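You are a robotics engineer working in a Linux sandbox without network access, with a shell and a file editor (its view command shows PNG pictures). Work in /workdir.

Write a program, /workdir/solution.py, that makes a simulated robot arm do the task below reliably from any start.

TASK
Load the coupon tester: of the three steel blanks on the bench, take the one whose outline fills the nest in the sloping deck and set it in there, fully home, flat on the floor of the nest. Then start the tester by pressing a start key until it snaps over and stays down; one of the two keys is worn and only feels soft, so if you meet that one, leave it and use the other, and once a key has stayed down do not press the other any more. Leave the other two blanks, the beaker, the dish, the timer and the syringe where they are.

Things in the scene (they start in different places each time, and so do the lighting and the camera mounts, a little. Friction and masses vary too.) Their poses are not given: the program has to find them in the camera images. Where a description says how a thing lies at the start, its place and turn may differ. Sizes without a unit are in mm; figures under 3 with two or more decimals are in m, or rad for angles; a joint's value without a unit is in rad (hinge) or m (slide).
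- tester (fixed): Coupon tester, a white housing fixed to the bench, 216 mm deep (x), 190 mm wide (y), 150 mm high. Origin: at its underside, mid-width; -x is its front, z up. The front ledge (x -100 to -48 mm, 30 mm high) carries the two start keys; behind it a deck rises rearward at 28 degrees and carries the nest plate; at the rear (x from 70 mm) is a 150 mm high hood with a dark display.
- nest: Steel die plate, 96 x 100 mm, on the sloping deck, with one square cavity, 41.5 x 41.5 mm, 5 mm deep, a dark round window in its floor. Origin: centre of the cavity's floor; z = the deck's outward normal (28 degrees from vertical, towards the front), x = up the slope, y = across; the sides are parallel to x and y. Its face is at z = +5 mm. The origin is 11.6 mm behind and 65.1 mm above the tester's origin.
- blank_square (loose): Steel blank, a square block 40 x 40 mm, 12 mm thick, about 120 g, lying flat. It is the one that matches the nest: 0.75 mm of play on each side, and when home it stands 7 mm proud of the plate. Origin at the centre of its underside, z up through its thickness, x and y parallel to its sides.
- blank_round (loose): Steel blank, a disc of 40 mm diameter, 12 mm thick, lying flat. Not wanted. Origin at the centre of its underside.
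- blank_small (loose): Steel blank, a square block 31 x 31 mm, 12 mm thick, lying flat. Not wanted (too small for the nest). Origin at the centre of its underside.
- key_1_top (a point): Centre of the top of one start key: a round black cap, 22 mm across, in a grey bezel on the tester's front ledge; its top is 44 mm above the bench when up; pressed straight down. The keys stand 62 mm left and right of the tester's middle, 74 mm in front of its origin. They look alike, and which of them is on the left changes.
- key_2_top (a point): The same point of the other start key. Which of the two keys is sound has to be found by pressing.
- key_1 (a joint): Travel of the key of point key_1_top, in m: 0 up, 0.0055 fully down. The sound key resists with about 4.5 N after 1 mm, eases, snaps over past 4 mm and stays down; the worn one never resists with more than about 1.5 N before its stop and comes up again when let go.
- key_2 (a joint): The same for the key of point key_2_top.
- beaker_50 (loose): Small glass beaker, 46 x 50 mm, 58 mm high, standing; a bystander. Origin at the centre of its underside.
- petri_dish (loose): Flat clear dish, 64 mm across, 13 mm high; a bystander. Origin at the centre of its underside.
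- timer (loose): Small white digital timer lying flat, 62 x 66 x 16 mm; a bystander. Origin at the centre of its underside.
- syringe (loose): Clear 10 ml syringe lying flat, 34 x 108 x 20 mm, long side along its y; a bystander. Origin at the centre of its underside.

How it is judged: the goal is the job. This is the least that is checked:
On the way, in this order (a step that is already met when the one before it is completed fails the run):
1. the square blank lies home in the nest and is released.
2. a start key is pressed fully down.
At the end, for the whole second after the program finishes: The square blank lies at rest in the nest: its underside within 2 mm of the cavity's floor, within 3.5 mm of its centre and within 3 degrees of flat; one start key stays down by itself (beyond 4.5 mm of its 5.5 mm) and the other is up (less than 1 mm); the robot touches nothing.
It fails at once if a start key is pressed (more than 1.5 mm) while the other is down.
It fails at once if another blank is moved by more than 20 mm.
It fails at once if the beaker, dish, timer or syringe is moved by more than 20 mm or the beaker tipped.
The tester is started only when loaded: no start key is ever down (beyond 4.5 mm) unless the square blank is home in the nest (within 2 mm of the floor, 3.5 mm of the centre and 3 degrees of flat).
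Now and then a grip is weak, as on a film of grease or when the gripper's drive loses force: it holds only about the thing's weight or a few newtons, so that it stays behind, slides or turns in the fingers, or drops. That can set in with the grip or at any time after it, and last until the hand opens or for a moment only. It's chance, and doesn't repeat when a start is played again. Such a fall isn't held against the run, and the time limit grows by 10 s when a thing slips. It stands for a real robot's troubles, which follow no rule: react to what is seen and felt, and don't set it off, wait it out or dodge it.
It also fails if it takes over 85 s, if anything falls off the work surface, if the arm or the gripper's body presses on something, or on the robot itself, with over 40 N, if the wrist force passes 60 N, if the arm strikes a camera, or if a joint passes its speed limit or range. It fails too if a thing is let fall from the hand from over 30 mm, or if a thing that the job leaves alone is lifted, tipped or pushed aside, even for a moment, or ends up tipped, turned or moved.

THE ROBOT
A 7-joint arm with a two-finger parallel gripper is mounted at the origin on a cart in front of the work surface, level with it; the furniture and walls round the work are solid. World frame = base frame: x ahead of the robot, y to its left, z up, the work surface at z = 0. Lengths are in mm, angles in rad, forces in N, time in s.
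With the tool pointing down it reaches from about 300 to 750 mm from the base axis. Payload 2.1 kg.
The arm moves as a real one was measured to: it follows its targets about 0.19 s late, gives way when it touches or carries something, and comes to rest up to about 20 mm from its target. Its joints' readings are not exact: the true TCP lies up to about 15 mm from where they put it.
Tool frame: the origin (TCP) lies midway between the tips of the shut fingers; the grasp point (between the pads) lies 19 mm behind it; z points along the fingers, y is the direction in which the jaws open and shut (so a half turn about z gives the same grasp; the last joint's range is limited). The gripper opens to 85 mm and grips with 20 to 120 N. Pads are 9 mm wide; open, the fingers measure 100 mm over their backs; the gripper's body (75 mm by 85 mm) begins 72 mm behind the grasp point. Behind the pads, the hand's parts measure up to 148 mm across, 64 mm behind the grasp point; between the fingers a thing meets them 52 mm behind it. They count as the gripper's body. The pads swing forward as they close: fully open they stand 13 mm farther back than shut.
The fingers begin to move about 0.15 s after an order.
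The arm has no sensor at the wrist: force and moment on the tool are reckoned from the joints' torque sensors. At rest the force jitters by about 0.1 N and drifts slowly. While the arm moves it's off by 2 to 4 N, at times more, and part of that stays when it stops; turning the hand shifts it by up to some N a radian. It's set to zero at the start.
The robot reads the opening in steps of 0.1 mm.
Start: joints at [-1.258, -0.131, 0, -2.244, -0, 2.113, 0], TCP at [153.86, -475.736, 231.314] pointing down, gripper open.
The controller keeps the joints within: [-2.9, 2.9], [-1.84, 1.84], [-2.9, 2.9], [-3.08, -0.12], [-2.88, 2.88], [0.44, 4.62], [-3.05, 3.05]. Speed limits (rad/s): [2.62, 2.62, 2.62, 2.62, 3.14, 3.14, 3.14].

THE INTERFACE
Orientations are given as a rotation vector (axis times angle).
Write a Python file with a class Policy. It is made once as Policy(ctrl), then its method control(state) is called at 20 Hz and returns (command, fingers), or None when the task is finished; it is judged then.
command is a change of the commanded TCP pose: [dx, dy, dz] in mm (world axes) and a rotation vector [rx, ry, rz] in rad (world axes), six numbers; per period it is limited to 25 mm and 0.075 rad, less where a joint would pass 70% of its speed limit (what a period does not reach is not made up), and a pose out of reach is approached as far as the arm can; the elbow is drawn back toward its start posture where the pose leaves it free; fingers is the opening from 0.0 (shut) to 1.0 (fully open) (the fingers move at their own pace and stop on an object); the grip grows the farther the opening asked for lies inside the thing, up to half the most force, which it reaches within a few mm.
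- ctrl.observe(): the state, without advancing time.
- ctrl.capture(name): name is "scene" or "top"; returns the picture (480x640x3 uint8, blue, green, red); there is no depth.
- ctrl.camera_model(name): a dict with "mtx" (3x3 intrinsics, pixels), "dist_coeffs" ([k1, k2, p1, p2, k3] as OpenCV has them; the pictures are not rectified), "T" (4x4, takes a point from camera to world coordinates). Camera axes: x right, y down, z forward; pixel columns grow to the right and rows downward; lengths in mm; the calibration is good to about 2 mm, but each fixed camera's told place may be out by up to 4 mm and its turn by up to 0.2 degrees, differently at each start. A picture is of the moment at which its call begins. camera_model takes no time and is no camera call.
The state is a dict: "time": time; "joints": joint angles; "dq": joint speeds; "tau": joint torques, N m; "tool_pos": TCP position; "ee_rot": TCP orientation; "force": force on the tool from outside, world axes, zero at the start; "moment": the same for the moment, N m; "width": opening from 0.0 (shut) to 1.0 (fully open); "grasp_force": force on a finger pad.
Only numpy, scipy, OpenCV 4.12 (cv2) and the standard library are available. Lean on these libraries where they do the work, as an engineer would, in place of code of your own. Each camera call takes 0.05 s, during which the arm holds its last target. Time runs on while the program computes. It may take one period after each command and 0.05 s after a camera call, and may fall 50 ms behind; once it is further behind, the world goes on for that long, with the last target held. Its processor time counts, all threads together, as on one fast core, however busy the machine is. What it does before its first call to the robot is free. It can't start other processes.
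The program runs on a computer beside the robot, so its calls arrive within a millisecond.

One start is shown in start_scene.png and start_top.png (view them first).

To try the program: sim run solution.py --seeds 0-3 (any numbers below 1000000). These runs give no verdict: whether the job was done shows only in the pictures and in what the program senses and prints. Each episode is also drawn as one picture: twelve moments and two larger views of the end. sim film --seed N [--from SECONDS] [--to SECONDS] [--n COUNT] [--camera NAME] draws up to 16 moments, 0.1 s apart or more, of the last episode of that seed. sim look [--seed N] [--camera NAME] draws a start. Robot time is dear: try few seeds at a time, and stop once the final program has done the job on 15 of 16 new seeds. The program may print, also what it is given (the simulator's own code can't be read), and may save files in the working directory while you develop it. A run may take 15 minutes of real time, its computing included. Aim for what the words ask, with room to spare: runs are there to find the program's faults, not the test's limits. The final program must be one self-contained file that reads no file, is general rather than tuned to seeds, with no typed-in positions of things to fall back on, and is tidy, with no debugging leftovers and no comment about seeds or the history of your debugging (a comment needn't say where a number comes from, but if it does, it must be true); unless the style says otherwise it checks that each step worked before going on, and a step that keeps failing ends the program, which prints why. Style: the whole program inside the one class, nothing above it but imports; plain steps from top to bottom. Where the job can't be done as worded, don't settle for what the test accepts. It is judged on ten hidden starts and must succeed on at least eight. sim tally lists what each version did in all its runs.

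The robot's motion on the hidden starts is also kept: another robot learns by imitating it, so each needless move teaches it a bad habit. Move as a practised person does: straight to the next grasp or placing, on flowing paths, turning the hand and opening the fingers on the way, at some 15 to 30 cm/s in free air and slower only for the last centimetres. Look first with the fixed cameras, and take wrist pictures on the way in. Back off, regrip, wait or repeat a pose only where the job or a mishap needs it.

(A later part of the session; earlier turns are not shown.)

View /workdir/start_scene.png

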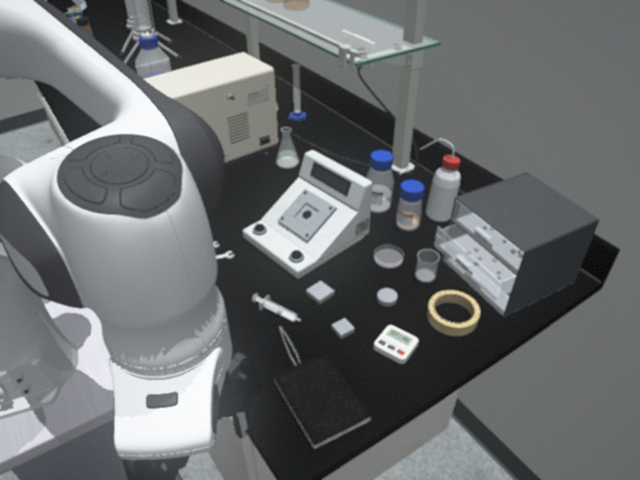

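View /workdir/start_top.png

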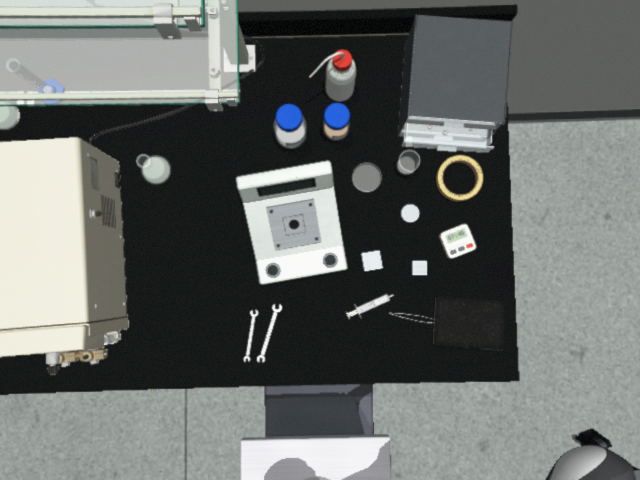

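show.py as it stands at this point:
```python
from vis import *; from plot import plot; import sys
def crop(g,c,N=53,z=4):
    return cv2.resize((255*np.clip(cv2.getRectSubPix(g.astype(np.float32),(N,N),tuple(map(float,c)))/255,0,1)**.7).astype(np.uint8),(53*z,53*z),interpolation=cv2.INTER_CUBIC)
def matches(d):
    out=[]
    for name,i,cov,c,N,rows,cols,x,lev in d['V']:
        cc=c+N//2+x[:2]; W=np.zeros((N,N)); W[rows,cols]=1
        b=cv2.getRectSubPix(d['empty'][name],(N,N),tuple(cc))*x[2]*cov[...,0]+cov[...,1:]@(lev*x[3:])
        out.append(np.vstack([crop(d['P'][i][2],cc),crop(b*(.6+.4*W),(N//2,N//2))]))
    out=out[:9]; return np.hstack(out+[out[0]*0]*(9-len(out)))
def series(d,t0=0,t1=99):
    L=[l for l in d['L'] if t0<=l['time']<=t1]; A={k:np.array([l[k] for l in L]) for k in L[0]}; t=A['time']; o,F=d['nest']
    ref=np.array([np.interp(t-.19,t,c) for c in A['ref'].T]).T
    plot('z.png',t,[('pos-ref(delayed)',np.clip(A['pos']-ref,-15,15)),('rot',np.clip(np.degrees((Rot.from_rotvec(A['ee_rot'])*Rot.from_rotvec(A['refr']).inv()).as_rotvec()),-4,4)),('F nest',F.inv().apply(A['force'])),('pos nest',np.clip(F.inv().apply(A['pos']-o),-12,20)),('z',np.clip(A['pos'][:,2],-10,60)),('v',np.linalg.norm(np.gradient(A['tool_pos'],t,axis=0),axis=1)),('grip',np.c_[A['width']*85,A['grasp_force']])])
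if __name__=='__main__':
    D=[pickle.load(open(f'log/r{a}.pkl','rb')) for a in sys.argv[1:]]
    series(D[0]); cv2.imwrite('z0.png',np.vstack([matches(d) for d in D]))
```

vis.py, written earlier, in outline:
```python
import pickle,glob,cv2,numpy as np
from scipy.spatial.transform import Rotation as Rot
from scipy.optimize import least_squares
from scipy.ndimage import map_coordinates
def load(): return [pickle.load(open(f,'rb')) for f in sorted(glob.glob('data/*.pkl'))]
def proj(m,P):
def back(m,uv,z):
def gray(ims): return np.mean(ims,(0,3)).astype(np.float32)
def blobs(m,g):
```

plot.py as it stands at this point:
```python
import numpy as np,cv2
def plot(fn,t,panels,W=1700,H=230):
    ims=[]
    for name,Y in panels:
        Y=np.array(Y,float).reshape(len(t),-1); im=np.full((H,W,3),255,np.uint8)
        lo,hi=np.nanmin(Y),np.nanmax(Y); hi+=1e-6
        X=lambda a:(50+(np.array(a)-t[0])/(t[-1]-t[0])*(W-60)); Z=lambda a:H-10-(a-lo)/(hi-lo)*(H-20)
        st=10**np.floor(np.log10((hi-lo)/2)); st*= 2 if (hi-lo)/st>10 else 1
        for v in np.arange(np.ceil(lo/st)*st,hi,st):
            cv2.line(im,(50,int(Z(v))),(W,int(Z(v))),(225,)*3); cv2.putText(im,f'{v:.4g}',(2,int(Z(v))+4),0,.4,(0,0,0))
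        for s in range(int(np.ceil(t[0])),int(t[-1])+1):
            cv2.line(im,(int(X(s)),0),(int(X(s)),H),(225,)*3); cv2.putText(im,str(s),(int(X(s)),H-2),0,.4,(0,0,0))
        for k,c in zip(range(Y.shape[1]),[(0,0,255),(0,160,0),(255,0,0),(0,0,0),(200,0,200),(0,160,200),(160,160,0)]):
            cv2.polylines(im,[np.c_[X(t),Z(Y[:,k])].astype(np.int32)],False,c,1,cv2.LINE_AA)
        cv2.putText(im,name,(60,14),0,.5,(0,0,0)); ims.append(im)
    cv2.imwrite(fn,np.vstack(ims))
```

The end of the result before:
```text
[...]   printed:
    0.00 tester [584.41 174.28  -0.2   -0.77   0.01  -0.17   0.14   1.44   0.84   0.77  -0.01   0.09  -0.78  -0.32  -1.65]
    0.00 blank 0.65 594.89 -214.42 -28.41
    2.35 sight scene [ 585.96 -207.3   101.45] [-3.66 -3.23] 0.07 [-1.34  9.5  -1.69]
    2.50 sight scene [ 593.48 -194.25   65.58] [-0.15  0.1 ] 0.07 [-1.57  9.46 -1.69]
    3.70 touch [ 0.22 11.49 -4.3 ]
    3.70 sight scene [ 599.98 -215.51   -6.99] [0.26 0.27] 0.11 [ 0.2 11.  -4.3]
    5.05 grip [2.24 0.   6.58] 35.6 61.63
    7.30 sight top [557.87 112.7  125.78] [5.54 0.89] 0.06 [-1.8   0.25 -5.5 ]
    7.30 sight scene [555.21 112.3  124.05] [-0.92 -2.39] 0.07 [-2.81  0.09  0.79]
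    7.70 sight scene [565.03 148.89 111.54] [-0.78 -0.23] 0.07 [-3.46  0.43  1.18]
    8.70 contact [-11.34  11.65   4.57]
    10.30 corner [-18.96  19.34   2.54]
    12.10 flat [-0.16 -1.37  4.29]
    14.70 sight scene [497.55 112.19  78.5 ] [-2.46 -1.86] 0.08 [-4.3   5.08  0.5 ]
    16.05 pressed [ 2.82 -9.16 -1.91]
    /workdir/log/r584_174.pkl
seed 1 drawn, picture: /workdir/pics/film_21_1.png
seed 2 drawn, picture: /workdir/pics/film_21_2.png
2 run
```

```bash
cd /workdir; python3 show.py 591_134 584_174
```

View /workdir/z.png

View /workdir/z0.png

View /workdir/pics/film_21_1.png

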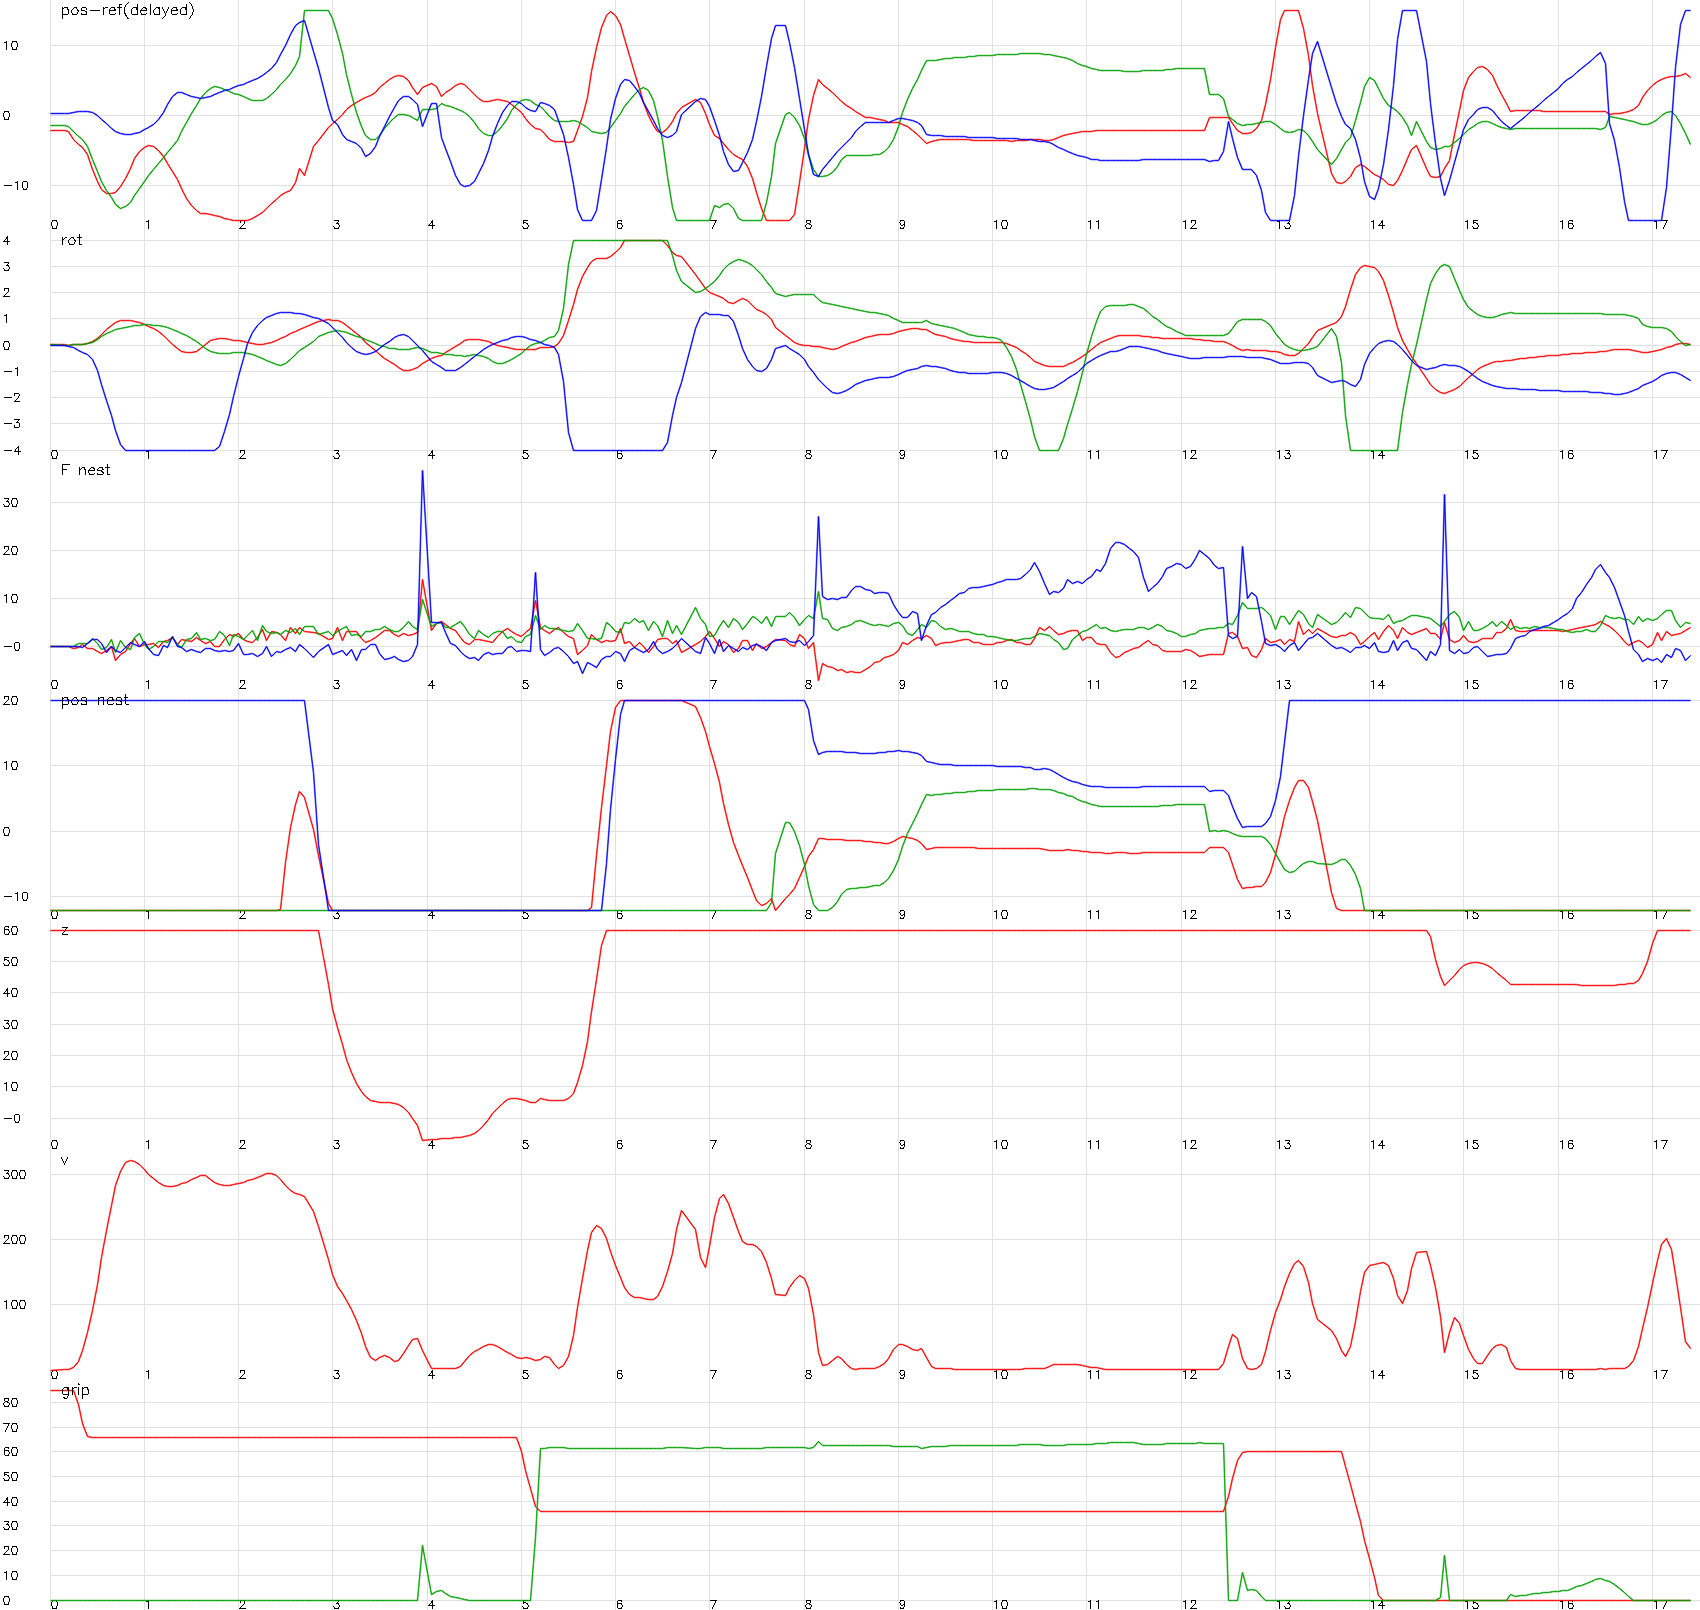

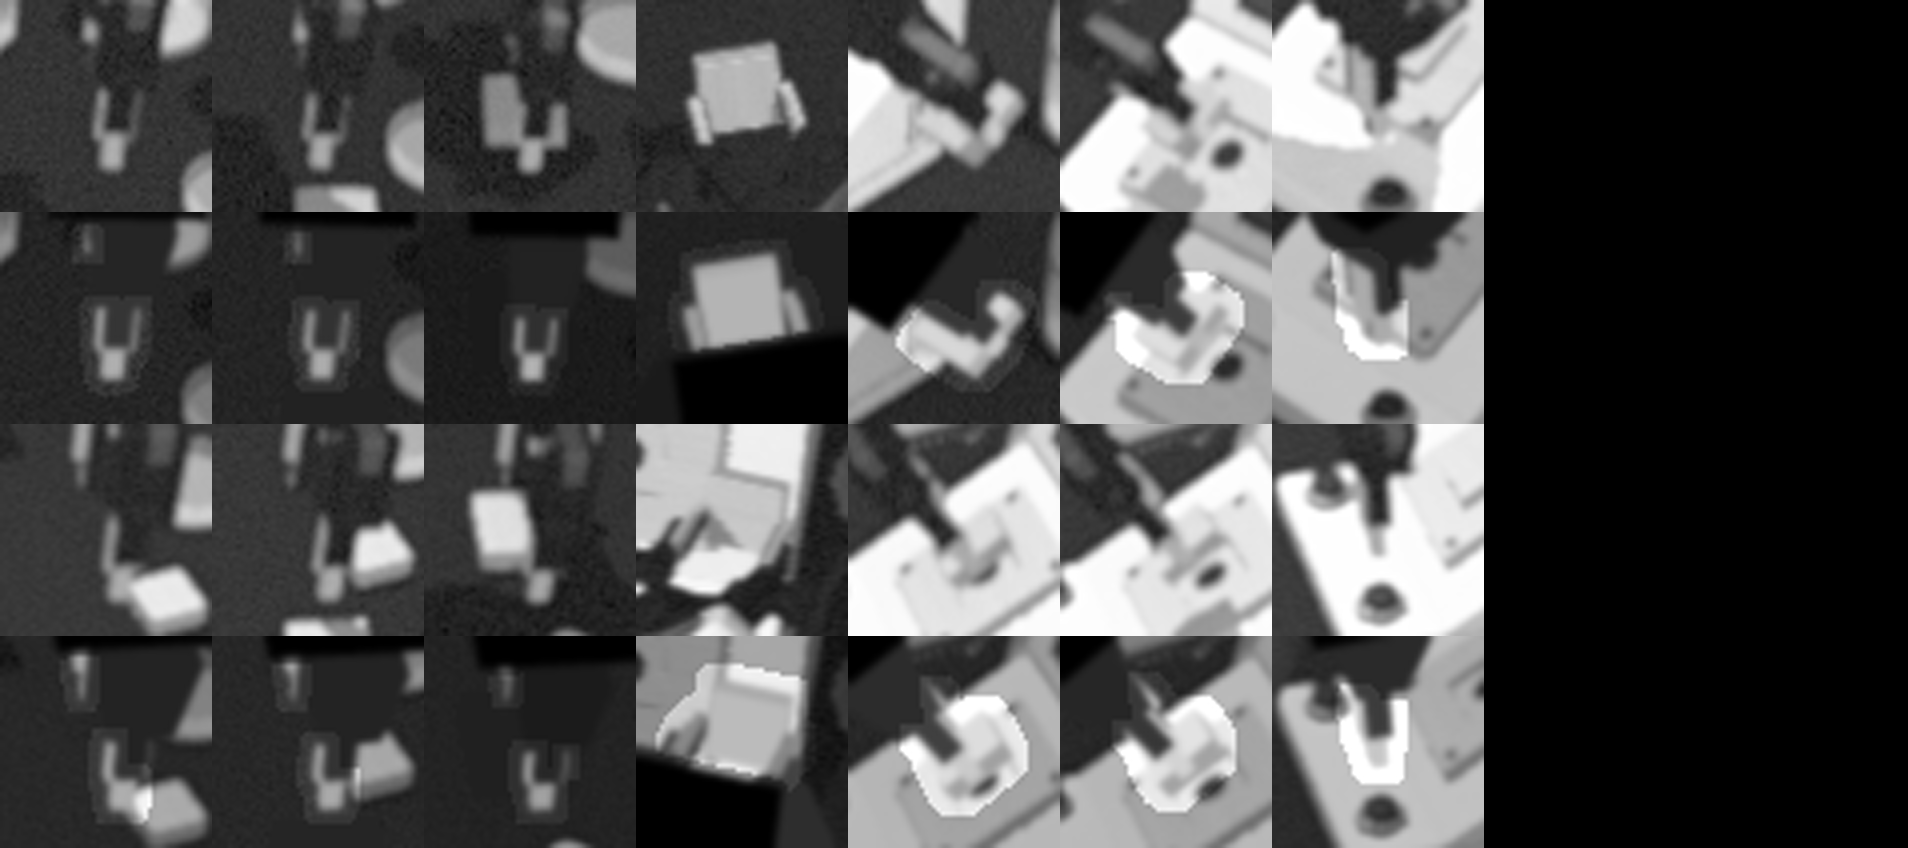

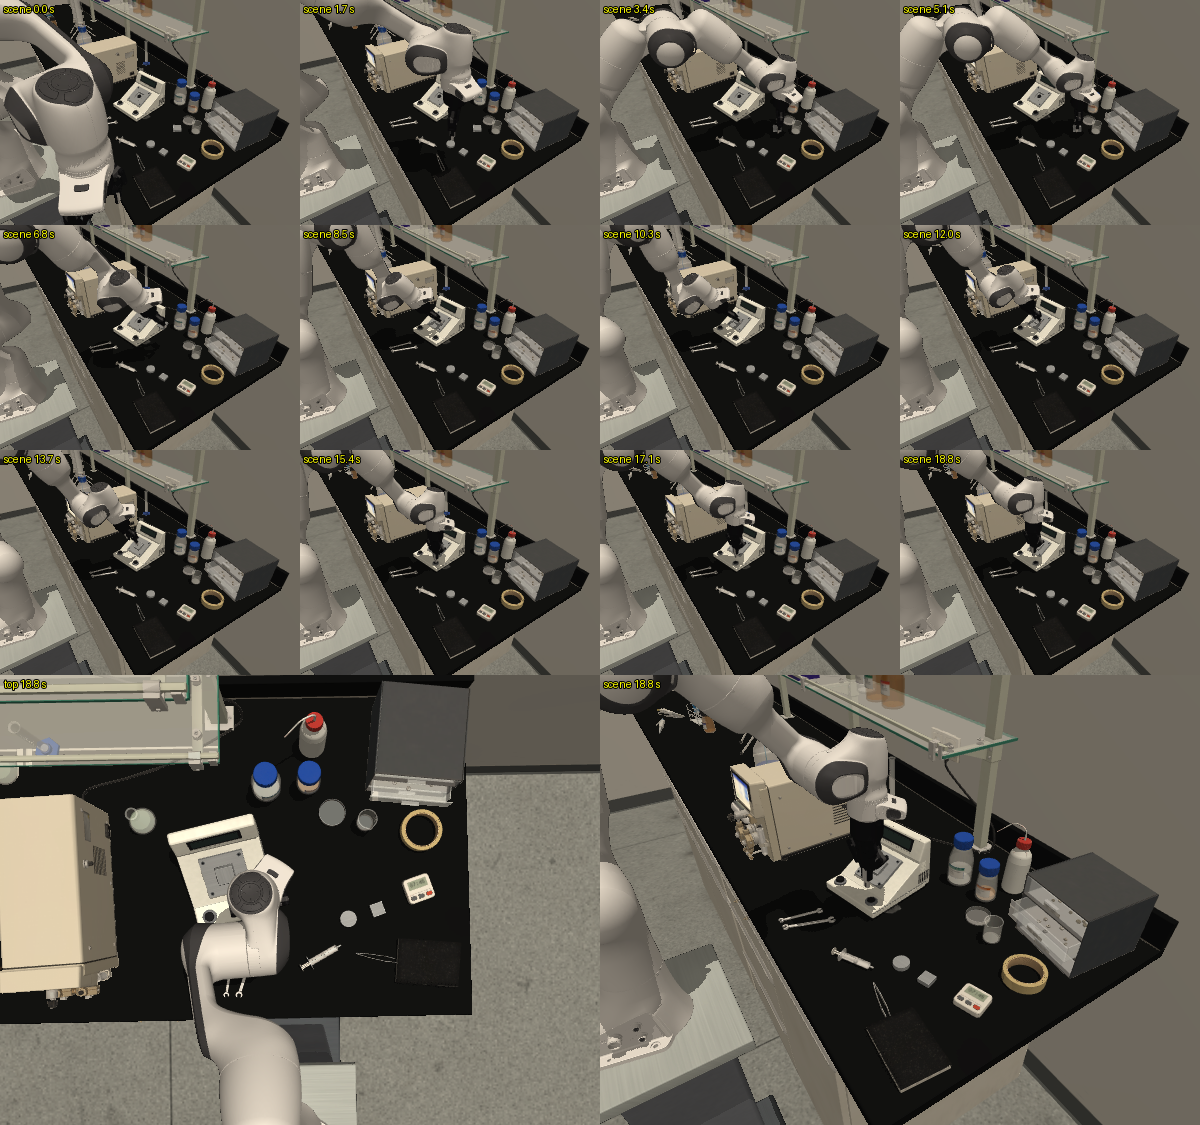

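```bash
cd /workdir; cat > ident.py <<'E'
from vis import *; from plot import plot
DH=[(0,.333,0),(0,0,-1),(0,.316,1),(.0825,0,1),(-.0825,.384,-1),(0,0,1),(.088,0,1)]
def fk(q):
    T=np.eye(4); Z=[];O=[]
    for (a,d,al),t in zip(DH,q):
        al=al*np.pi/2; ca,sa,c,s=np.cos(al),np.sin(al),np.cos(t),np.sin(t)
        T=T@np.array([[c,-s,0,a*1e3],[s*ca,c*ca,-sa,-sa*d*1e3],[s*sa,c*sa,ca,ca*d*1e3],[0,0,0,1]]); Z.append(T[:3,2]);O.append(T[:3,3])
    return T,np.array(Z),np.array(O)
def jac(q,p):
    T,Z,O=fk(q); return np.vstack([np.cross(Z,p-O).T,Z.T])
def getlogs():
    out=[]
    for f in sorted(glob.glob('log/e*.pkl'))+sorted(glob.glob('log/h*.pkl')):
        L=pickle.load(open(f,'rb'))[0]; A={k:np.array([l[k] for l in L]) for k in L[0]}
        A['cp']=np.r_[A['cp'][1:],A['cp'][-1:]];A['cr']=np.r_[A['cr'][1:],A['cr'][-1:]]; out.append(A)
    return out
if __name__=='__main__':
  AA=getlogs(); A=AA[0]; T,_,_=fk(A['joints'][100]); print(T[:3,:3].T@(A['tool_pos'][100]-T[:3,3]))
  for A in AA[:2]:
    t=A['time']; E=[]
    for i in range(len(t)):
        J=jac(A['joints'][i],A['tool_pos'][i]); e=np.r_[A['cp'][i]-A['tool_pos'][i],(Rot.from_rotvec(A['cr'][i])*Rot.from_rotvec(A['ee_rot'][i]).inv()).as_rotvec()]
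        E.append(np.linalg.pinv(J)@e)
    E=np.array(E); A['E']=E
  A=AA[0]; t=A['time']
  plot('z.png',t,[(f'j{j+1}',np.clip(np.c_[A['E'][:,j],np.gradient(A['joints'][:,j],t)*.19]*1e3,-40,40)) for j in range(7)])
  d=pickle.load(open('log/r591_134.pkl','rb')); L=d['L']; t=np.array([l['time'] for l in L])
  plot('z0.png',t,[('q',[l['joints'] for l in L]),('dq',[l['dq'] for l in L]),('dt',np.r_[0,np.diff(t)])])
E
python3 ident.py
```

View /workdir/z.png

View /workdir/z0.png

```text
[ -0.    -0.   298.43]
```

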